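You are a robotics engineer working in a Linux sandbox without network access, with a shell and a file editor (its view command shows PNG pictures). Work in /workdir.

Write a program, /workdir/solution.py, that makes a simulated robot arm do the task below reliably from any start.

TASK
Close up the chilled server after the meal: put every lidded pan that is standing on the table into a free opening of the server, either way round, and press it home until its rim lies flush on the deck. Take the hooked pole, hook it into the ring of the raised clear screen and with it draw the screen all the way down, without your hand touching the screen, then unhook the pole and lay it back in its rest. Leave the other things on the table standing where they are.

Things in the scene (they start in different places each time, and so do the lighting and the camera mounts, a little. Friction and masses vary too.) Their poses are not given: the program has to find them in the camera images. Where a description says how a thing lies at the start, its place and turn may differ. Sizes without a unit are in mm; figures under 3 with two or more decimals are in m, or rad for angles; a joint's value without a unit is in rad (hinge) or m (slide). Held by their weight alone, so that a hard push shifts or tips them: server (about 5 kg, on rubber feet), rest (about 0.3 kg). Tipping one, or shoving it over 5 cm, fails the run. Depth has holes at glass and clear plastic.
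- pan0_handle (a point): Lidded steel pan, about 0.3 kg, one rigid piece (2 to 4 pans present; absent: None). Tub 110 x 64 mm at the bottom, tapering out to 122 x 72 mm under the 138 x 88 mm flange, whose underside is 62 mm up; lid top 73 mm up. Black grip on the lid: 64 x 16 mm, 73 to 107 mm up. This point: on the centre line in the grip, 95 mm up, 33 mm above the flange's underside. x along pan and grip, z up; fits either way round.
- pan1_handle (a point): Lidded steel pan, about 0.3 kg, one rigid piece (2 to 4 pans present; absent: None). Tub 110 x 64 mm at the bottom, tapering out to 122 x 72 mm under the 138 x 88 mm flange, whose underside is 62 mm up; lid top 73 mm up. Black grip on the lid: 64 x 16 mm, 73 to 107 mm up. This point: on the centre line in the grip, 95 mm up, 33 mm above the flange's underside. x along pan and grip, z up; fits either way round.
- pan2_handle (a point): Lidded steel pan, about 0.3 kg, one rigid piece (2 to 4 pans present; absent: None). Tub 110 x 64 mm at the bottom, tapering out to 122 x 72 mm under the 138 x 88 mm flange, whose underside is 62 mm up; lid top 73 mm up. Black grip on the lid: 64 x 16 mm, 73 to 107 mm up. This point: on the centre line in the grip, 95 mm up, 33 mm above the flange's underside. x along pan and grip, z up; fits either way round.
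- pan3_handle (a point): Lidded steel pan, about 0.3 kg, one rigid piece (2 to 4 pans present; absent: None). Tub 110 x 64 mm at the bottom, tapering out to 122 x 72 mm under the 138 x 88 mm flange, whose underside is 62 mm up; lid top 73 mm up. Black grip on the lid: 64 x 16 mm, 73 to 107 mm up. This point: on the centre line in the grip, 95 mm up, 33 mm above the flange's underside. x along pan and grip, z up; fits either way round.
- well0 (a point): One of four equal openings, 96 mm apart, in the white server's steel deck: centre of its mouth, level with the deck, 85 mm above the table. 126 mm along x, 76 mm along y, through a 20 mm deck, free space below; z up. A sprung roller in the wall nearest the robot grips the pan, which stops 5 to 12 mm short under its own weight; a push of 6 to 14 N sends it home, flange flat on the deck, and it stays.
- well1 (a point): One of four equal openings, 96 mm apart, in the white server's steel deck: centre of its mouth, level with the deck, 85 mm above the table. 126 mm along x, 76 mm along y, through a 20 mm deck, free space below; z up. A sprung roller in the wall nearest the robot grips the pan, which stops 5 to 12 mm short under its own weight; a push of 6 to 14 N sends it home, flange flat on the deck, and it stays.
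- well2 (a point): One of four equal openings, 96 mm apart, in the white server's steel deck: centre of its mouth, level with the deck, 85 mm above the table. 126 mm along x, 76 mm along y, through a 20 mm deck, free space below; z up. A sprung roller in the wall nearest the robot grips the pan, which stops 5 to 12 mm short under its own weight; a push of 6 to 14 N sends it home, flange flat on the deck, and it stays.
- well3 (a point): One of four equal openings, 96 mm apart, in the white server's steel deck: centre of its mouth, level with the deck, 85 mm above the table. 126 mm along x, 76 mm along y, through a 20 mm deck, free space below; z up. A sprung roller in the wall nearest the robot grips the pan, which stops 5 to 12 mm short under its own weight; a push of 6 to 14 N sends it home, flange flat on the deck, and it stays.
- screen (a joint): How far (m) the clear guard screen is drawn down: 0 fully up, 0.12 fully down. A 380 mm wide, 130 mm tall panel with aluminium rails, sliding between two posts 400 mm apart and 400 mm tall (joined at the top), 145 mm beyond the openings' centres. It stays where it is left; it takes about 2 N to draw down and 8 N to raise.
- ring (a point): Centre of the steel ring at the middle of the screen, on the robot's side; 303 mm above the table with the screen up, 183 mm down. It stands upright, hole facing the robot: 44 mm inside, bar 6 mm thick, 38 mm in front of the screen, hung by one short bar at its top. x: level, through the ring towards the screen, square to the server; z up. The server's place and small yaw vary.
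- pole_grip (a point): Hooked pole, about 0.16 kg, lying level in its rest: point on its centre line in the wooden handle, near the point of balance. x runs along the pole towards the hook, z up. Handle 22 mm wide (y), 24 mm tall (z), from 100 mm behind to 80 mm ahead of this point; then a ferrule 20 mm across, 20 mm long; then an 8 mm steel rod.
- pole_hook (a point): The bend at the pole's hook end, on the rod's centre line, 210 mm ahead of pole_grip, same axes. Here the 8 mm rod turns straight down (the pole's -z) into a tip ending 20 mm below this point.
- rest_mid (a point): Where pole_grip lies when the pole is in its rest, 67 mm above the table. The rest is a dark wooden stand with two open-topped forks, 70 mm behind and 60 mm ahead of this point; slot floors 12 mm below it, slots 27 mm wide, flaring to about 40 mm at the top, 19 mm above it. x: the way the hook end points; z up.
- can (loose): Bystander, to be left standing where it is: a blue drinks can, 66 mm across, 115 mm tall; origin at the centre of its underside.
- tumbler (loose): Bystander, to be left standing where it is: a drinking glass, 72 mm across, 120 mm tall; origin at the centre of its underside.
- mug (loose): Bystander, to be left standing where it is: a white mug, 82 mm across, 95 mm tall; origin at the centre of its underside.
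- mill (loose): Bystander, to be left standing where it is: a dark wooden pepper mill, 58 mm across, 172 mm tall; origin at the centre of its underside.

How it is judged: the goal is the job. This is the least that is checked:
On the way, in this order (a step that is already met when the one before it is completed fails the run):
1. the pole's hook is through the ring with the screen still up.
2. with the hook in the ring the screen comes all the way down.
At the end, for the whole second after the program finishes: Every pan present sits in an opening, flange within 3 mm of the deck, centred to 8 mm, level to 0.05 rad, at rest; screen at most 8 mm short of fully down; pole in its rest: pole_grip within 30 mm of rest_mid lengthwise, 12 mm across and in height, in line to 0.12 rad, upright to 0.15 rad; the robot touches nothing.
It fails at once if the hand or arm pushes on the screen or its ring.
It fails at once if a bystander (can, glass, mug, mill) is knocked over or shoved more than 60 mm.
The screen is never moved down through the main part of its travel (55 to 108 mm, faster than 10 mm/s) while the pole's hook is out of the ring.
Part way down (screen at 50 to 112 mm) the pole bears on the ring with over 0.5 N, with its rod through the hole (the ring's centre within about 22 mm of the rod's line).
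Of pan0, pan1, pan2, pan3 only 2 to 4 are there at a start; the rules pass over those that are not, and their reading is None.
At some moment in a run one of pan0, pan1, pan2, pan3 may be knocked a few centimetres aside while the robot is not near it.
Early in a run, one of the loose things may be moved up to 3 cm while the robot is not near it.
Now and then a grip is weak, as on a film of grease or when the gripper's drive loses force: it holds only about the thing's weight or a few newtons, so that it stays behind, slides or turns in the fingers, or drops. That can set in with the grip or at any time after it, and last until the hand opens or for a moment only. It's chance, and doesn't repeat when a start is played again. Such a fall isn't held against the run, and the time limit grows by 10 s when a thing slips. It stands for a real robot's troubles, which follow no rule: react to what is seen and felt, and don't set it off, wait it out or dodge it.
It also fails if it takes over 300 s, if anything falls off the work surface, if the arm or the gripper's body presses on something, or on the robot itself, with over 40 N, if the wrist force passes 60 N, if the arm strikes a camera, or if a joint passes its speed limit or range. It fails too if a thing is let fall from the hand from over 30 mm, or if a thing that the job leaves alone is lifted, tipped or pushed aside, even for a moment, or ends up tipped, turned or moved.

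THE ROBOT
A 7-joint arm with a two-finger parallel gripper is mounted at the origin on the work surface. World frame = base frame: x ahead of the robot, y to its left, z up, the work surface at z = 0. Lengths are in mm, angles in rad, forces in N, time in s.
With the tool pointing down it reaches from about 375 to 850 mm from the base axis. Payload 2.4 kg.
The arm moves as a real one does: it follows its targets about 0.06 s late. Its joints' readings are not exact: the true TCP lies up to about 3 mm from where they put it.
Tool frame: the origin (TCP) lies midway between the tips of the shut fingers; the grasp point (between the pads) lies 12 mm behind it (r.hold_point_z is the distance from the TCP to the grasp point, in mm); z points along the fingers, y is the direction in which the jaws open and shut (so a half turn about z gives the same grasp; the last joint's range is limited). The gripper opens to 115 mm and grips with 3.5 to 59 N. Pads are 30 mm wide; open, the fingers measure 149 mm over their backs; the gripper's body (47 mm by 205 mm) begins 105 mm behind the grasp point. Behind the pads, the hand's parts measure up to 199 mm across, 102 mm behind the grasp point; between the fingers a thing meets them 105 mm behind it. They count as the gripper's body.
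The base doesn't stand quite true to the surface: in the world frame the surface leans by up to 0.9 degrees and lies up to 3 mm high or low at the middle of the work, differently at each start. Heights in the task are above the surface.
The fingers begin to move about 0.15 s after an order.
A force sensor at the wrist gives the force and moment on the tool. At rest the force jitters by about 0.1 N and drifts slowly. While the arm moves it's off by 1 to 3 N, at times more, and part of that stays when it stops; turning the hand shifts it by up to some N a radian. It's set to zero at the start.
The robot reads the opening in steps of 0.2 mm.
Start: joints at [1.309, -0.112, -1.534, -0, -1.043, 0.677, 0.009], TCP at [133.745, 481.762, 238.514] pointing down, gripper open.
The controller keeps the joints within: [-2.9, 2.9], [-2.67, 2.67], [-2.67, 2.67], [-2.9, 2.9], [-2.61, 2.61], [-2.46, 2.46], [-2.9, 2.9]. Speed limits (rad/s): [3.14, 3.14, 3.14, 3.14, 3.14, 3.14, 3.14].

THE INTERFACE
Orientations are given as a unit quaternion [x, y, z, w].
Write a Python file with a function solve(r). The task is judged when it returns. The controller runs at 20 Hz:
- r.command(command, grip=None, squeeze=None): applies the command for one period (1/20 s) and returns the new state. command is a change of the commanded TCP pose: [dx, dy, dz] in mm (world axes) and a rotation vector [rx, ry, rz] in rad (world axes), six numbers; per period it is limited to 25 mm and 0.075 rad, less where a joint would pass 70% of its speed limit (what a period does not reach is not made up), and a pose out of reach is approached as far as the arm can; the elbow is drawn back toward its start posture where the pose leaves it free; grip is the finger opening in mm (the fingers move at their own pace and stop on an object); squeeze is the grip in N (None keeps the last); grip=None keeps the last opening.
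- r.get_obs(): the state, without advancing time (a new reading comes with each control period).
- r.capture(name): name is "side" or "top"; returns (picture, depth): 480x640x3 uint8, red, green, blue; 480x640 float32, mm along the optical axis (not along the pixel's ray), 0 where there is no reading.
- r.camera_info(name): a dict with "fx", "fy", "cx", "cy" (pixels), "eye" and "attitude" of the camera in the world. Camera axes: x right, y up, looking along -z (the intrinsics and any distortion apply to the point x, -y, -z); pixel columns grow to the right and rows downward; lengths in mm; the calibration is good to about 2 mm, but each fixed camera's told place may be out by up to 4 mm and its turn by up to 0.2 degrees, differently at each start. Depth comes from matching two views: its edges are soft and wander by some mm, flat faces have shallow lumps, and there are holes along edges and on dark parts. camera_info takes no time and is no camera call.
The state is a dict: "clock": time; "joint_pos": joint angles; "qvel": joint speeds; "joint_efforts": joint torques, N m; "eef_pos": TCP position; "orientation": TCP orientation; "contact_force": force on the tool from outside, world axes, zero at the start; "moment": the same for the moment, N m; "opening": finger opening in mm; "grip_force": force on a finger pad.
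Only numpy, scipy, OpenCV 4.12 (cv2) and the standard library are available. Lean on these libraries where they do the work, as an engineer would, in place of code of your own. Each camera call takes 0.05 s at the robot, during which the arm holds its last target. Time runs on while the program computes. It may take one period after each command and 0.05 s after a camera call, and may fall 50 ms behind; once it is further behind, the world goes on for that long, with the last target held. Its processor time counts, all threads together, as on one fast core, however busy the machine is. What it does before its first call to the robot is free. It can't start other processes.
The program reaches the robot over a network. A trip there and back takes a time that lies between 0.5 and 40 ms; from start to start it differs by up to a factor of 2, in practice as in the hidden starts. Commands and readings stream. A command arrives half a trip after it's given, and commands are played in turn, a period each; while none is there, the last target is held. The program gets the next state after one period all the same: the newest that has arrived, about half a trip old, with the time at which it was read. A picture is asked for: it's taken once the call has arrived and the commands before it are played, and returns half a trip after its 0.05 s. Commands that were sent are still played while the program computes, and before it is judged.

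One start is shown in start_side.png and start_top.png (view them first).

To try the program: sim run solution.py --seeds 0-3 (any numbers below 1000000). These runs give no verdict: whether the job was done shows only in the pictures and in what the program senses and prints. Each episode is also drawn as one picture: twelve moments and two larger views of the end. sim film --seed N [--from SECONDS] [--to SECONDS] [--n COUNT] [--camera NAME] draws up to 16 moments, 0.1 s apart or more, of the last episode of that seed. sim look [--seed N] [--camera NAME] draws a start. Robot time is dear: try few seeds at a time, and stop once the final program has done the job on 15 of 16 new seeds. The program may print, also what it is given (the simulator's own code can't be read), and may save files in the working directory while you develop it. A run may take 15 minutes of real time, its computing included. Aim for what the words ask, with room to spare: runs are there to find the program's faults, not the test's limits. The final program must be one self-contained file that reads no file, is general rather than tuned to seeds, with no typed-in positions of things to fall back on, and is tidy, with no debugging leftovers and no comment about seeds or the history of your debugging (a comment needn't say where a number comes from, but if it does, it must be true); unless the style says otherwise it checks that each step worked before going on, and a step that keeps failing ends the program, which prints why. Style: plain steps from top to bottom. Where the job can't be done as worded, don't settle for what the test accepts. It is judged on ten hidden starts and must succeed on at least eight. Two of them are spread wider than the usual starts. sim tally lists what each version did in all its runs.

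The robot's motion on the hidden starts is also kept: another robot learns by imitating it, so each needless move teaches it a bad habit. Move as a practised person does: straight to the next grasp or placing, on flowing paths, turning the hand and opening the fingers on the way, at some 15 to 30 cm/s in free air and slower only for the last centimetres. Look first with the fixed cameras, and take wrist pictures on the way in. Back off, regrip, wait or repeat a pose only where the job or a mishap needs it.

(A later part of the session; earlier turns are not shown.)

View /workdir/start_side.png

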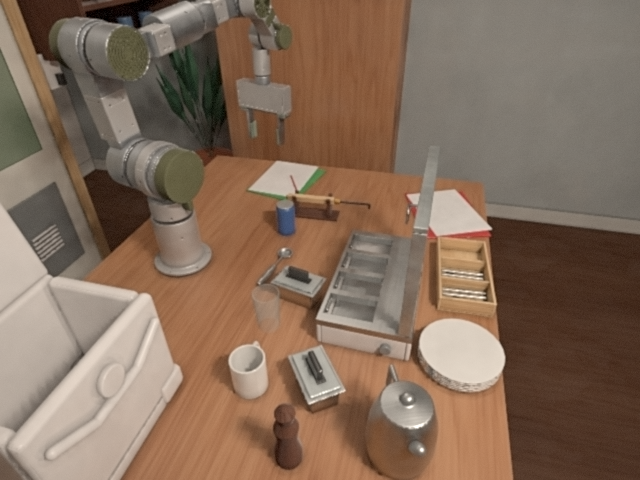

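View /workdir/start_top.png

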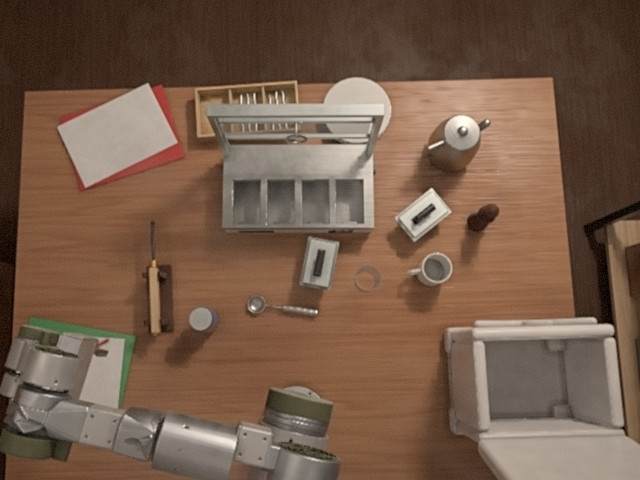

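View /workdir/pics/film_84_103.png

View /workdir/pics/film_93_109.png

```bash
cd /workdir && sed -n 1,45p solution.py; sed -n 240,850p solution.py | cut -c1-130 | head -c 29000
```

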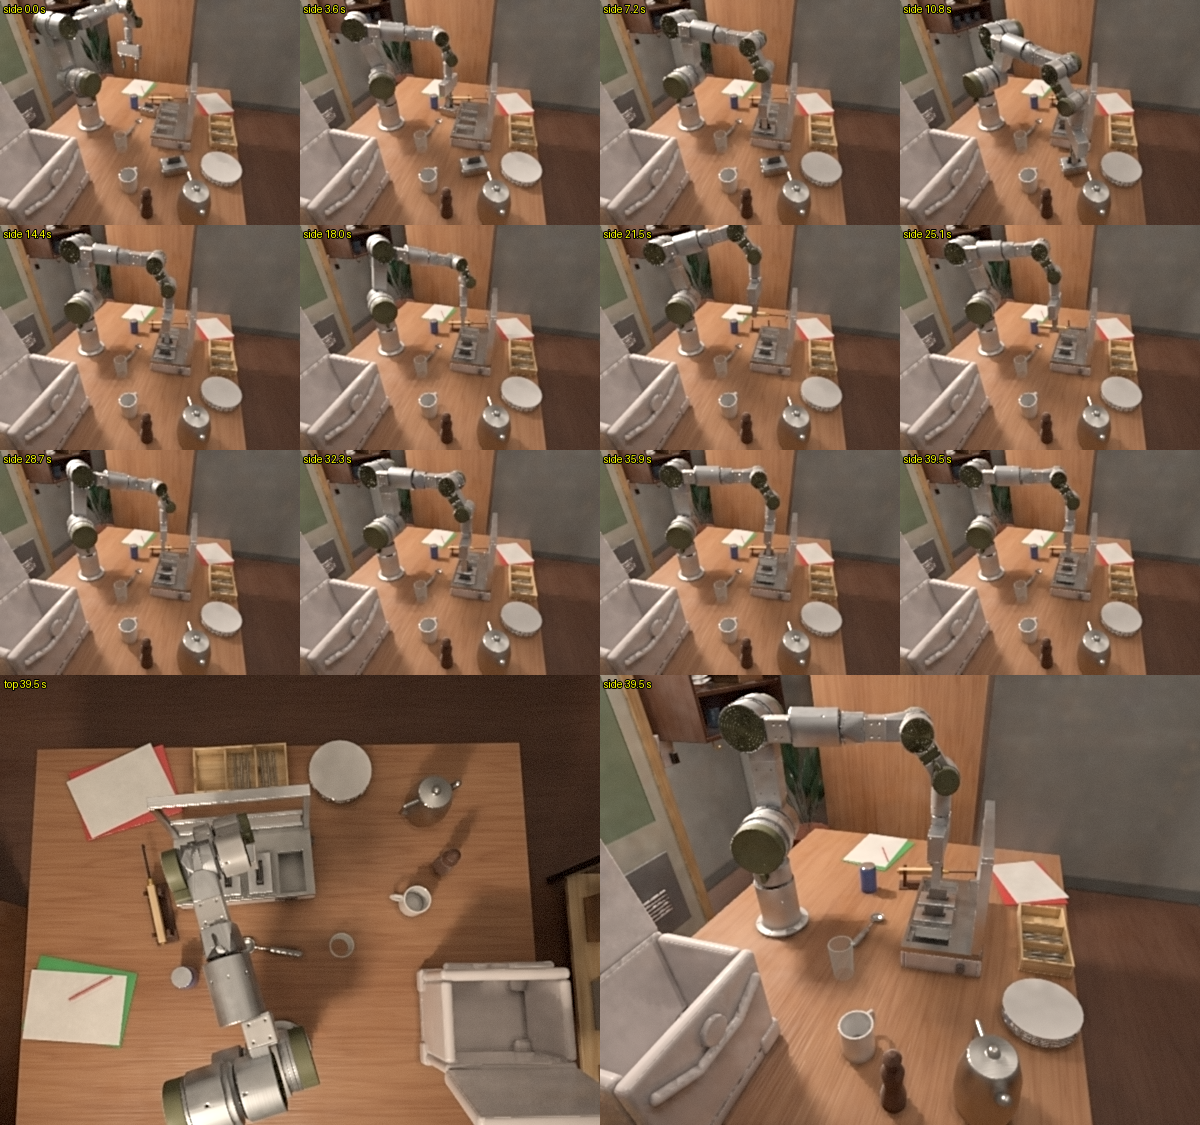

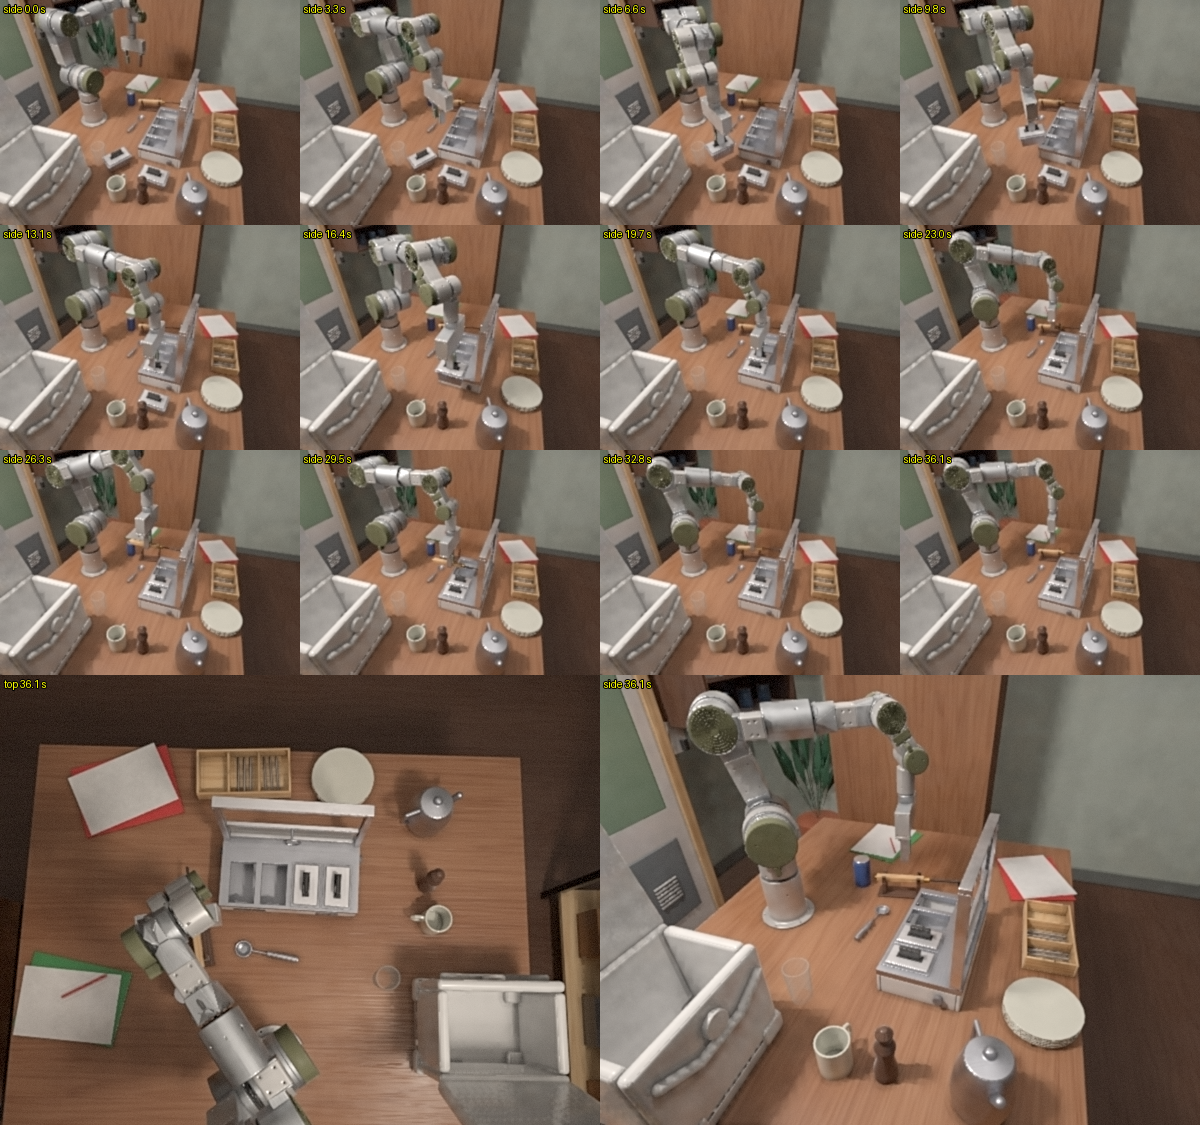

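```text
"""Close up the chilled server: seat the pans, draw the screen with the pole, put the pole back.

All planning is done in the table frame (z = height above the table, mm). A pose is
[x, y, z, yaw, pitch, roll]; the hand's frame has its origin at the TCP, z up the fingers,
y along the jaws' travel and x along the thing it holds.
"""
import itertools
from collections import deque

import cv2
import numpy as np
from scipy.spatial.transform import Rotation

cv2.setNumThreads(1)

DT = 0.05
PIVOT = np.array([500.0, 0.0, 0.0])     # the table's lean is taken about this point
DECK = 85.0
WELL_Y = (144.0, 48.0, -48.0, -144.0)   # in the server's frame, whose origin is under the wells' middle
SEATED = DECK - 62                      # height of a pan's bottom when it is home
RING_X, RING_UP, TRAVEL = 107.0, 303.0, 120.0
RAIL_UP = 328.0                         # depth reading of the raised screen's top rail
HOOK = 210.0
POLE_Z = 67.0
LOW_THINGS = 130.0                      # no taller: glass, can, mug, pans (seated or not)
FAST, NEAR, TURN_RATE = 270.0, 110.0, 1.2   # mm/s, mm/s, rad/s
GRIP_WIDTH, HANDLE_WIDTH = 16.0, 22.0
PAN_SQUEEZE, POLE_SQUEEZE = 35.0, 59.0
PAN_OPEN, POLE_OPEN = 48.0, 42.0
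PRESS = 23.0                            # on the wrist, so the pan's weight is 3 N of it
HOME = np.array([133.745, 481.762, 238.514])   # the TCP's commanded place at the start
INNER_REACH = 385.0
MADE_UP = np.array([8, 8, 8, 0.05, 0.05, 0.05])   # the largest tracking offset that is acted on
SENSOR_Z = 225.0                        # the force sensor's height above the TCP
SIDE_BIAS = np.array([0.0, 3.4, 0.0])   # the side camera puts things a little too near itself
TOOL = Rotation.from_rotvec([0, np.pi, 0])
TRIES = 5


class Failure(Exception):
    pass


# ---------------------------------------------------------------- geometry

            found.append((pose_of(x[i], y[j], 0, yaw), score[i, j]))
        return max(found, key=lambda item: item[1])


def find_server(top):
    def deck(x, y):
        plate = (x > -80) & (x < 130) & (np.abs(y) < 210)
        wells = (np.abs(x) < 63) & (np.abs(np.abs(np.abs(y) - 96) - 48) < 38)
        return 1.0 * plate - 2.0 * wells

    pose, score = top.match(np.abs(top.heights() - DECK) < 22, DECK, deck, np.arange(-0.4, 0.41, 0.05))
    if score < 0.4:
        raise Failure("the server is not in view")
    return top.fit(pose, SERVER)[0]


def find_pole(top, yaws):
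    """The pole, lying in its rest, or None."""
    def handle(x, y):
        return (np.abs(x + 10) < 90) * (1.0 * (np.abs(y) < 11) - ((np.abs(y) > 16) & (np.abs(y) < 32)))

    light = top.channels["light"]
    wood = (np.abs(top.heights() - POLE_Z) < 33) & (top.channels["grey"] < -0.25)
    wood &= light - cv2.blur(light, (21, 21)) > 0.1
    pose, score = top.match(wood, POLE_Z + 12, handle, yaws)
    if score < 0.5:
        return None
    pose[2] = POLE_Z
    ends = (pose, compose(pose, pose_of(x=-20, yaw=np.pi)))
    return max((top.fit(end, POLE, 12) for end in ends), key=lambda item: item[1])[0]


def find_pans(top):
    """Every lid with a black grip on it: level on the table, or at the height and tilt seen."""
    heights, light = top.heights(), top.channels["light"]
    dark = cv2.morphologyEx(light, cv2.MORPH_BLACKHAT, np.ones((15, 15), np.uint8)) > 0.4
    dark &= ~(heights < 60) & (top.channels["grey"] > -0.45)
    _, labels, stats, _ = cv2.connectedComponentsWithStats(dark.astype(np.uint8))
    pans = []
    for k in np.flatnonzero((stats[:, 4] > 60) & (stats[:, 4] < 550)):
        u, v, width, tall = stats[k, :4]
        pixels = np.argwhere(labels[v:v + tall, u:u + width] == k)[:, ::-1] + [u, v]
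        z = heights[pixels[:, 1], pixels[:, 0]]
        z = z[np.isfinite(z)]
        if len(z) < 15 or np.median(z) > 260:
            continue
        rays = top.rays(pixels)
        blob = top.eye + rays * ((np.median(z) - top.eye[2]) / rays[:, 2:])
        spread, axes = np.linalg.eigh(np.cov(blob[:, :2].T))
        if not 16 < np.sqrt(spread[1]) < 29:
            continue
        pose = pose_of(*blob.mean(0) - [0, 0, 90], np.arctan2(axes[1, 1], axes[0, 1]))
        lid = top.surface(place(pose, LID))
        if len(lid) < 0.7 * len(LID):
            continue
        plane, flat = fit_plane(lid - [*pose[:2], 73], (25, 14, 10))
        tilt, on_table = np.hypot(*plane[:2]), abs(plane[2]) < 11
        if flat.mean() < 0.65 or tilt > 0.9:
            continue
        lid_centre = np.r_[pose[:2], 73 if on_table else 74 + plane[2]]
        if tilt > (0.4 if on_table else 0.2):
            pose[3:] = (lean_of(plane) * rotation(pose)).as_euler("ZYX")
        pose[:3] = lid_centre - rotation(pose).apply([0, 0, 73])
        pose, _ = top.fit(pose, PAN, 10)
        if top.fit(pose, GRIP, 2)[1] > 0.55:
            pans.append(pose)
    return pans


def screen_drop(top, server):
    """How far the screen is down (mm), or None if it is hidden. The top rail's height is read
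    along its near edge, next to the glass, where nothing else is blurred into it."""
    ys, zs = np.r_[-170:-20:3.0, 20:170:3.0], np.arange(150.0, 345.0, 3.0)
    pixels = top.pixels(place(server, box([145], ys, zs))).reshape(len(ys), len(zs), 2)
    columns = top.read(top.heights(), pixels.round())
    on_rail = (columns > 190) & (columns < 350) & (columns - zs < 45) & (columns - zs > -15)
    edge = [column[on][:4].mean() for column, on in zip(columns, on_rail) if on.sum() >= 4]
    return RAIL_UP - np.median(edge) if len(edge) > 20 else None


def find_hand(side, hand):
    """The hand's pose shifted across the side camera's line of sight to where it is seen."""
    sight = place(hand, [0, 0, np.mean(BODY_Z)]) - side.eye
    sight /= np.linalg.norm(sight)
    across = np.cross(sight, [0, 0, 1]) / np.hypot(*sight[:2])
    seen, score = side.fit(hand, BODY, 15, 0, np.array([across, np.cross(across, sight)]))
    return (seen if score > 0.22 else hand), sight


def hand_error(side, hand):
    """Where the side camera sees the gripper's body in space, less where the arm says it is."""
    seen, sight = find_hand(side, hand)
    eye = local(seen, side.eye)
    zs = np.linspace(BODY_Z[0] + 15, BODY_Z[1] - 20, 8)
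    if abs(eye[0]) > 0.5 * abs(eye[1]):
        axis, face = 0, box([np.sign(eye[0]) * BODY_HALF[0]], np.linspace(-80, 80, 16), zs)
    else:
        axis, face = 1, box(np.linspace(-10, 10, 4), [np.sign(eye[1]) * BODY_HALF[1]], zs)
    points = local(seen, side.surface(place(seen, face)))
    beyond = 0.0
    if len(points) > len(face) / 2:
        beyond = (np.median(points[:, axis]) - face[0, axis]) / rotation(seen).inv().apply(sight)[axis]
    return seen[:3] - hand[:3] + sight * np.clip(beyond, -15, 15)


def pole_in_hand(side, hand, guess):
    """How the pole lies in the fingers: it can only slide and turn in the plane of the pads.
    Depth gives the line of the handle, and the edges in the picture refine it."""
    side.shoot()
    hand, _ = find_hand(side, hand)

    def support(helds):
        spots = POLE_LINE @ rotation(helds).as_matrix().transpose(0, 2, 1) + helds[:, None, :3]
        on_fingers = (np.abs(spots[..., 0]) < 25) & (spots[..., 2] > -15)
        return np.where(on_fingers, 0.4, side.meets(place(hand, spots))).mean(1)

    def refine(start):
        pose = np.r_[place(hand, start[:3]), hand[3], hand[4] + start[4], hand[5]]
        directions = rotation(pose).as_matrix().T[[0, 2]] * [[3], [1]]
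        pose, score = side.fit(pose, HELD_POLE, 4.5, 0.07, directions, angle=4)
        held = np.r_[local(hand, pose[:3]), 0, pose[4] - hand[4], 0]
        return held, score + 0.5 * support(held[None])[0]

    lines = np.array([pose_of(guess[0], 0, z, pitch=pitch)
                      for z in range(-4, 37, 4) for pitch in np.arange(-1.7, 1.71, 0.05)])
    line = lines[support(lines).argmax()]
    starts = [guess, line]
    if abs(line[4]) > 1.2:
        starts.append(line - pose_of(pitch=np.pi * np.sign(line[4])))
    held, score = max(map(refine, starts), key=lambda item: item[1])
    ends = [[-100, 0, 0], [HOOK, 0, 0]]
    return held if score > 0.3 and np.abs(place(held, ends) - place(guess, ends)).max() > 4 else guess


class Scene:
    """What is known of the table: server, pans, pole, screen and the things too tall to pass over."""

    def __init__(self, r):
        self.top, self.side = Camera(r, "top"), Camera(r, "side")
        self.server = find_server(self.top)
        self.pole = find_pole(self.top, np.arange(-0.9, 0.91, 0.075))
        if self.pole is None:
            raise Failure("the pole is not in view")
        self.pans, self.filled, self.drops, self.tall = [], set(), [], np.zeros((0, 3))
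        self.pole_untouched = True
        self.sighting = None            # the side camera's pose for the pan last reached for
        self.lean = lean_of((self.top.plane + self.side.plane) / 2)
        self.shift = self.calibrate(r.get_obs())
        self.update(to_table(r.get_obs(), self.lean, self.shift))
        self.pan_count = min(len(self.pans), len(WELL_Y))
        if not self.drops:
            raise Failure("the screen is not in view")

    def calibrate(self, state):
        """Align the side camera with the top one, and return the table frame's offset in the world.
        Sideways this blends three sightings of the server: by each camera as mounted, and by the
        side camera relative to the hand. The height comes from the last alone."""
        top, side = self.top, self.side
        things = [(self.server, SERVER)] + [(pan, PAN) for pan in find_pans(top)]
        apart = np.median([side.fit(pose, parts, 20, 0)[0][:3] - pose[:3] for pose, parts in things], axis=0)
        error = hand_error(side, to_table(state, lean_of(side.plane), np.array([0, 0, side.plane[2]])))
        side.eye = side.eye - apart
        shift = 0.6 * apart - 0.3 * error + SIDE_BIAS
        shift[2] = np.clip(side.plane[2] - error[2] - 0.7, -7, 7)
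        return shift

    def well(self, k):
        """A pan's pose when it is home in well k."""
        return compose(self.server, pose_of(y=WELL_Y[k], z=SEATED))

    def well_under(self, pan):
        """The well that this pan sits in, or None."""
        for k in range(4):
            at = local(self.well(k), pan[:3])
            if np.hypot(*at[:2]) < 14 and 0 < pan[2] < SEATED + 30 and abs(wrap(pan[3] - self.server[3], np.pi)) < 0.2:
                return k
        return None

    def drop(self):
        return float(np.clip(np.mean(self.drops), 2, TRAVEL))

    def check_server(self):
        """Follow the server in the last top picture, in case it has been shifted."""
        grips = [(GRIP[0][0] + [0, WELL_Y[k], SEATED], "light", -1) for k in self.filled]
        parts = PLATE + grips + [WELLS[k] for k in range(4) if k not in self.filled]
        self.server = self.top.follow(self.server, parts, 36, 0.04, 3, 0.06)

    def update(self, hand):
        """Bring everything that the arm does not hide up to date with the last top picture."""
        top = self.top
        self.check_server()
        if self.pole_untouched and top.hidden(place(self.pole, POLE_LINE)).mean() < 0.5:
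            self.pole = top.follow(self.pole, POLE, 36, 0.1, 3, 0.08)
        drop = screen_drop(top, self.server)
        if drop is not None:
            self.drops = [d for d in self.drops if abs(d - drop) < 9] + [drop]
        self.update_pans(hand)
        self.update_tall_things(hand)

    def update_pans(self, hand):
        """List the pans that are not yet home; one that is hidden keeps its last pose."""
        top = self.top

        def in_view(pan):
            return not top.hidden(place(pan, LID)).any()

        def nearby(pan, others, reach=70):
            return any(np.linalg.norm(pan[:2] - other[:2]) < reach for other in others)

        def lid_is_there(pan):
            return top.meets(place(pan, LID)).mean() > 0.6

        seen = [pan for pan in find_pans(top) if in_view(pan) or not nearby(pan, self.pans + [hand])]
        seated = [self.well(k) for k in self.filled]
        seen = [pan for pan in seen if not nearby(pan, seated, 45) or in_view(pan) and pan[2] > SEATED + 9]
        unseen = [pan for pan in self.pans if not nearby(pan, seen)]
        self.pans = seen + [pan for pan in unseen if not in_view(pan) or lid_is_there(pan)]

    def update_tall_things(self, hand):
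        """Add to the map of tall things (10 mm cells), leaving out the arm and the server."""
        points = self.top.cloud(3)
        points = points[(points[:, 2] > LOW_THINGS + 8) & (points[:, 2] < 340) & (points[:, 0] > 100)]
        along = np.clip(points[:, :2] @ hand[:2] / (hand[:2] @ hand[:2]), 0, 1)
        on_arm = np.linalg.norm(points[:, :2] - along[:, None] * hand[:2], axis=1) < 230
        at = local(self.server, points)
        on_server = (at[:, 0] > -90) & (np.abs(at[:, 1]) < 260 + 0.2 * np.maximum(at[:, 0] - 145, 0))
        cells = np.round(np.vstack([self.tall, points[~on_arm & ~on_server]]) / [10, 10, 1]) * [10, 10, 1]
        cells = cells[np.argsort(-cells[:, 2])]
        self.tall = cells[np.unique(cells[:, 0] * 1e4 + cells[:, 1], return_index=True)[1]]

    def look(self, hand):
        self.top.shoot()
        self.update(hand)

    def pole_in_rest(self):
        """Whether the side camera now sees the pole's handle where it lay."""
        self.side.shoot()
        points = place(self.pole, POLE_LINE)
        return self.side.meets(points).sum() >= 0.2 * np.sum(~self.side.hidden(points))

    def obstacles(self):
        """Points on top of everything taller than LOW_THINGS, the screen's frame and ring included."""
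        frame = box((130, 160), np.arange(-215, 216, 10), [400])
        ring = box((102, 115), np.arange(-30, 31, 10), [RING_UP + 28 - self.drop()])
        return np.vstack([self.tall, place(self.server, np.vstack([frame, ring]))])


# ---------------------------------------------------------------- moving

def to_table(state, lean, shift):
    """The hand's measured pose in the table frame."""
    position = lean.inv().apply(state["eef_pos"] - PIVOT - shift) + PIVOT
    return np.r_[position, (lean.inv() * Rotation.from_quat(state["orientation"]) * TOOL).as_euler("ZYX")]


class Arm:
    """Streams table-frame poses to the robot and keeps its latest readings."""

    def __init__(self, r, lean, shift):
        self.r, self.lean, self.shift = r, lean, shift
        self.opening, self.squeeze, self.faint = None, PAN_SQUEEZE, 0
        self.take(r.get_obs())
        # Until it first moves, the arm hangs some millimetres under its commanded pose.
        tool = Rotation.from_euler("Z", (lean * rotation(self.pose)).as_euler("ZYX")[0]) * TOOL
        self.target = to_table({"eef_pos": HOME, "orientation": tool.as_quat()}, lean, shift)
        if np.linalg.norm((self.target - self.pose)[:3]) > 15:
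            self.target = self.pose
        self.sent = deque([self.target] * 5, 5)

    def take(self, state):
        self.state = state
        self.pose = to_table(state, self.lean, self.shift)
        self.force = self.lean.inv().apply(state["contact_force"])
< truncated lines 319-332 >
...an.apply(turn)]
        self.take(self.r.command(command, grip=self.opening, squeeze=self.squeeze))

    def hold(self, periods, until=lambda: False):
        for _ in range(periods):
            if until():
                break
            self.step(self.target, free=False)

    def move(self, legs, guard=lambda: None, close=False):
        """Run through legs of (pose, speed), rounding the corners; with `close`, the fingers shut
        as the hand arrives. Stops early and returns the guard's word if it gives one."""
        poses = np.array([self.target] + [pose for pose, _ in legs])
        change = np.diff(poses, axis=0)
        spans = np.maximum(np.linalg.norm(change[:, :3], axis=1) / [speed for _, speed in legs],
                           np.linalg.norm(change[:, 3:], axis=1) / TURN_RATE)
        times = np.r_[0, np.cumsum(spans + 1e-6)]
        window = np.hanning(12)[1:-1] / 5.5
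        ticks = np.arange(2 - len(window), times[-1] / DT + len(window)) * DT
        path = np.column_stack([np.convolve(np.interp(ticks, times, axis), window, "valid") for axis in poses.T])
        limit = np.linalg.norm(self.force) + 13
        for k, target in enumerate(path):
            if close and k >= len(path) - 8:
                self.opening = 0.0
            self.step(target)
            word = "bumped" if np.linalg.norm(self.force) > limit else guard()
            if word:
                self.halt(gently=word in ("lost", "weak"))
                return word
        return None

    def halt(self, gently):
        """Brake over a few periods, or, after a touch, go back at once to where the hand is."""
        if gently:
            pace = self.sent[-1] - self.sent[-2]
            for share in (0.7, 0.4, 0.15):
                self.step(self.target + share * pace)
        else:
            touch = self.pose[:3] - self.target[:3]
            self.step(self.target + np.r_[np.clip(touch, -20, 20), 0, 0, 0], free=False)

    def settle(self):
        """Let the readings catch up with the last target."""
        self.hold(2)

    def release(self, opening):
        """Open, and wait until the fingers are clear of what they held."""
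        self.opening = opening
        self.hold(20, until=lambda: self.state["opening"] > 27)

    def grip_trouble(self, width):
        """What is wrong with the grip on a thing this wide, if anything can be felt."""
        if self.state["opening"] < width - 5:
            return "lost"
        return "weak" if self.faint >= 2 else None

    def close_on(self, width):
        """Shut the fingers on a thing this wide. Returns what is wrong with the grip, if anything."""
        self.opening = 0.0
        self.hold(12, until=lambda: not self.faint or self.state["opening"] < width - 5)
        if abs(self.state["opening"] - width) > 5:
            return "missed"
        return "weak" if self.faint else None


def raised(pose, z):
    return np.r_[pose[:2], z, pose[3:]]


def clear_heights(poses, bulk, obstacles, margin=16.0):
    """For each hand pose, the TCP height at which none of these boxes comes near an obstacle."""
    tilts = rotation(poses * [0, 0, 0, 0, 1, 1]).as_matrix().transpose(0, 2, 1)
    dx, dy = (obstacles[None, :, :2] - poses[:, None, :2]).transpose(2, 0, 1)
    cos, sin = np.cos(poses[:, 3:4]), np.sin(poses[:, 3:4])
    x, y = cos * dx + sin * dy, cos * dy - sin * dx
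    heights = np.full(len(poses), -np.inf)
    for corners in bulk:
        low, high = (corners @ tilts).min(1), (corners @ tilts).max(1)
        under = ((x > low[:, :1] - margin) & (x < high[:, :1] + margin)
                 & (y > low[:, 1:2] - margin) & (y < high[:, 1:2] + margin))
        tallest = np.where(under, obstacles[:, 2], 0).max(1)
        heights = np.maximum(heights, tallest - low[:, 2])
    return heights


def route(scene, start, goal, load=None):
    """Legs from one hand pose to another: up, across on a low arch that clears everything, down."""
    bulk = HAND_BULK + ([] if load is None else [load])
    floor = LOW_THINGS - min(place(end * [0, 0, 0, 1, 1, 1], corners)[:, 2].min()
                             for end in (start, goal) for corners in bulk)
    obstacles = scene.obstacles()
    near = np.abs(obstacles[:, :2] - (start + goal)[:2] / 2) < np.abs(goal - start)[:2] / 2 + 330
    obstacles = np.vstack([obstacles[near.all(1)], np.zeros(3)])
    share = np.linspace(0, 1, 21)
    line = start + share[:, None] * (goal - start)
    line[:, 3:] = start[3:] + np.minimum(share / 0.85, 1)[:, None] * (goal - start)[3:]
    chord = (goal - start)[:2]
    length = np.linalg.norm(chord)
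    sideways = np.array([-chord[1], chord[0]]) / max(length, 1.0)
    inner = min(np.hypot(*start[:2]), np.hypot(*goal[:2]), INNER_REACH) - 1

    best_cost, best = np.inf, None
    for bow in (0, -35, 35, -70, 70, -120, 120, -180, 180, -250, 250):
        path = line.copy()
        path[:, :2] += bow * np.sin(np.pi * share)[:, None] * sideways
        way = np.linalg.norm(np.diff(path[:, :2], axis=0), axis=1).sum()
        if np.hypot(*path[:, :2].T).min() < inner:
            way += 1e4
        if way > best_cost:
            continue
        z = np.maximum(clear_heights(path, bulk, obstacles), floor) + 18
        z[0], z[-1] = max(z[0], start[2]), max(z[-1], goal[2])
        for i, j in itertools.combinations(range(len(z)), 2):
            z[i:j + 1] = np.maximum(z[i:j + 1], np.linspace(z[i], z[j], j - i + 1))
        path[:, 2] = z + min(0.05 * length, 18) * np.sin(np.pi * share)
        cost = way + 3 * (z.max() - max(floor + 18, start[2], goal[2]))
        if cost < best_cost:
            best_cost, best = cost, path
    return [(pose, FAST) for pose in best] + [(goal, 0.7 * FAST)]


def travel(arm, scene, goal):
    """Take the empty hand to a pose."""
    if arm.move(route(scene, arm.target, goal)):
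        arm.move([(raised(arm.target, arm.target[2] + 40), NEAR)])
        if arm.move(route(scene, arm.target, goal)):
            raise Failure("the hand keeps bumping into something")


def survey(arm, scene, spot, swing):
    """Swing the arm off the top camera's view of a spot (to the nearer side, or with swing -1
    to the other), and look."""
    bearing = np.arctan2(spot[1], spot[0])
    bearing = np.clip(bearing + swing * (0.75 if bearing < 0.25 else -0.75), -0.65, 1.3)
    travel(arm, scene, pose_of(440 * np.cos(bearing), 440 * np.sin(bearing), 210, np.clip(arm.target[3], -1, 1)))
    scene.look(arm.target)


def touch_guard(arm, limit):
    """A guard that trips when the hand is pushed up by more than `limit` newtons."""
    limit += min(arm.force[2], 3)
    return lambda: "touched" if arm.force[2] > limit else None


def come_down(arm, legs, grasp, squeeze):
    """Run these legs, come down on a thing and start closing. False if the fingers land on something."""
    arm.squeeze = squeeze
    if legs or arm.target[2] > grasp[2] + 30:
        legs = legs + [(raised(grasp, grasp[2] + 30), 0.7 * FAST)]
    return not arm.move(legs + [(grasp, NEAR)], touch_guard(arm, 8), close=True)


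def carry(arm, scene, goal, load, width):
    """Grip the thing between the fingers, lift it and take it to a pose. If the grip weakens while
    the thing is still over its place, set it down and grip again. Returns what went wrong, if anything."""
    start = arm.target

    def guard():
        trouble = arm.grip_trouble(width)
        return trouble if trouble == "lost" or np.linalg.norm((arm.target - start)[:2]) < 4 else None

    for _ in range(TRIES):
        trouble = arm.close_on(width)
        trouble = trouble or arm.move([(start + pose_of(z=12), 70.0)] + route(scene, start, goal, load), guard)
        if trouble == "weak" and arm.target[2] > start[2] + 1:
            legs = [(raised(start, arm.target[2]), NEAR), (raised(start, min(arm.target[2], start[2] + 30)), FAST)]
            arm.move(legs + [(start, 45.0)], touch_guard(arm, 6))
            trouble = "lost" if arm.grip_trouble(width) == "lost" else "weak"
        if trouble == "bumped":
            raise Failure("the load ran into something on its way")
        if trouble == "lost" and np.linalg.norm((arm.pose - start)[:2]) < 15:
            return "stayed behind"
        if trouble != "weak":
            return trouble
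        print("the grip is weak: gripping again")
        arm.release(34.0)
        if arm.target[2] > start[2] + 1:
            arm.move([(start, NEAR)], touch_guard(arm, 6), close=True)
    raise Failure("the gripper does not hold")


# ---------------------------------------------------------------- the pans

def next_pan(scene, hand):
    """The pan and well to do next, by the shortest round that ends at the pole."""
    pans = scene.pans[:4]
    for pan in pans:
        if scene.well_under(pan) is not None:
            return pan, scene.well_under(pan)
    wells = {k: scene.well(k) for k in range(4) if k not in scene.filled}
    for pan in pans:
        if pan[2] > 10:
            covered = [k for k in wells if np.linalg.norm(wells[k][:2] - pan[:2]) < 140]
            if covered:
                return pan, min(covered, key=lambda k: np.linalg.norm(wells[k][:2] - pan[:2]))
    if not wells:
        raise Failure("a pan is left over and no opening is free")
    count = min(len(pans), len(wells))

    def way(plan):
        stops = [hand] + [stop for i, k in zip(*plan) for stop in (pans[i], wells[k])] + [scene.pole]
        return (np.linalg.norm(np.diff(np.array(stops)[:, :2], axis=0), axis=1) ** 1.2).sum()

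    order, into = min(itertools.product(itertools.permutations(range(len(pans)), count),
                                        itertools.permutations(wells, count)), key=way)
    return pans[order[0]], into[0]


def plan_grasp(scene, pan):
    """The pan taken the way round that needs least turning, and the hand's pose on it.
    The hand leans along the grip if upright it would meet something tall."""
    if abs(wrap(pan[3] - scene.server[3])) > np.pi / 2:
        pan = compose(pan, pose_of(yaw=np.pi))
    holds = [compose(pose_of(z=95, pitch=lean), pose_of(z=-12)) for lean in (0, -0.13, 0.13, -0.26, 0.26)]
    hands = np.array([compose(pan, hold) for hold in holds])
    for margin in (14, 7, 0):
        fits = clear_heights(hands, HAND_BULK[1:], scene.obstacles(), margin) < hands[:, 2] - 5
        if fits.any():
            return pan, holds[fits.argmax()]
    raise Failure("there is no room for the hand above a pan")


def reach_for_pan(arm, scene, pan):
    """Go to a pan, look whether it is still there, and come down on its grip.
    Returns where it stands, and the hand's pose on it (None if the fingers landed on something)."""
    side = scene.side
    pan, hold = plan_grasp(scene, pan)
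    arm.opening = PAN_OPEN
    travel(arm, scene, compose(pan, hold) + pose_of(z=57))
    side.shoot()
    now = side.follow(pan, PAN, 56, 0.6, 9, 0.08)
    sighting, legs = side.fit(now, PAN, 6)[0], []
    if now is not pan:
        print("a pan has been moved")
        pan, hold = plan_grasp(scene, now)
        legs = [(compose(pan, hold) + pose_of(z=height), NEAR) for height in (57, 40)]
    elif scene.sighting is not None and np.linalg.norm((sighting - scene.sighting)[:2]) < 12:
        # A second go at the same pan: the first may have dragged it a little.
        pan = pan + np.r_[(sighting - scene.sighting)[:2], 0, 0, 0, 0]
    scene.sighting = sighting
    return pan, hold if come_down(arm, legs, compose(pan, hold), PAN_SQUEEZE) else None


def lower_into_well(arm, hold):
    """Lower the pan, yielding to the well's walls, and press it home. Returns what went wrong, if
    anything, and for a landing on the rim the point of contact relative to the pan's middle."""
    rest_force, rest_moment, pressed, speed = arm.force, arm.moment, 0, 0.0
    for _ in range(200):
        force = arm.force - rest_force
        bottom = compose(arm.pose, inverse(hold))[2]
        if arm.grip_trouble(GRIP_WIDTH) == "lost" or bottom < SEATED - 20:
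            return "lost", None
        if bottom > DECK - 22 and force[2] > 7:
            lever = rotation(arm.pose).apply([0, 0, SENSOR_Z]) + hold[:3] * [0, 0, 1]
            moment = 1000 * (arm.moment - rest_moment) + np.cross(lever, force)
            arm.halt(gently=False)
            return "rim", np.array([-moment[1], moment[0], 0]) / force[2]
        pressed = pressed + 1 if force[2] > PRESS else 0
        if pressed == 2:
            return (None if bottom < SEATED + 26 else "stuck"), None
        if force[2] > 4 or bottom < SEATED + 16:
            wanted = max(40 * (1 - force[2] / (PRESS + 4)), 0)
        else:
            wanted = 55 if bottom > DECK - 4 else 90
        speed = min(wanted, speed + 25)
        give = 0.06 * np.sign(force[:2]) * np.maximum(np.abs(force[:2]) - 2, 0) * (bottom < DECK)
        arm.step(arm.target + np.r_[np.clip(give, -0.6, 0.6), -speed * DT, 0, 0, 0], free=False)
    return "stuck", None


def seat_pan(arm, scene, k, hold):
    """From just above well k, put the pan in and press it home. Returns what went wrong, if anything."""
    offset = np.zeros(3)
    for _ in range(TRIES + 2):
        server = scene.server
        scene.top.shoot()
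        scene.check_server()
        if scene.server is not server:
            offset[:] = 0
        above = raised(compose(compose(scene.well(k), pose_of(*offset)), hold), DECK + 16 + hold[2])
        if np.linalg.norm((above - arm.target)[:2]) > 2:
            arm.move([(raised(arm.target, max(arm.target[2], above[2])), NEAR), (above, NEAR)])
            arm.settle()
        trouble, contact = lower_into_well(arm, hold)
        if trouble != "rim":
            return trouble
        print("the pan met the rim: moving it over")
        edge = rotation(scene.server).inv().apply(contact) / [55, 32, 1]
        offset -= [5, 4.5, 0] * np.sign(edge) * (np.abs(edge) >= min(0.5, np.abs(edge).max()))
    raise Failure("a pan does not go into its opening")


def put_pan_in(arm, scene, pan, k):
    """One go at a pan. True if it is home in well k; if not, it has been found again."""
    in_well = scene.well_under(pan) == k
    scene.pans = [other for other in scene.pans if other is not pan]
    pan, hold = reach_for_pan(arm, scene, raised(scene.well(k), pan[2]) if in_well else pan)
    if hold is None:
        trouble = "missed"
    elif in_well:
        trouble = arm.close_on(GRIP_WIDTH) or lower_into_well(arm, hold)[0]
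    else:
        scene.look(arm.target)
        goal = raised(compose(scene.well(k), hold), DECK + 24 + hold[2])
        trouble = carry(arm, scene, goal, place(inverse(hold), PAN_BULK), GRIP_WIDTH) or seat_pan(arm, scene, k, hold)

    if not trouble:
        scene.filled.add(k)
        tips_on_lid = compose(arm.pose, inverse(hold))[2] < SEATED - 7
        arm.opening = PAN_OPEN
        arm.step(arm.target + pose_of(z=9 if tips_on_lid else 3), free=False)
        scene.look(arm.target)
        arm.release(PAN_OPEN)
        return True

    print("pan:", t
```

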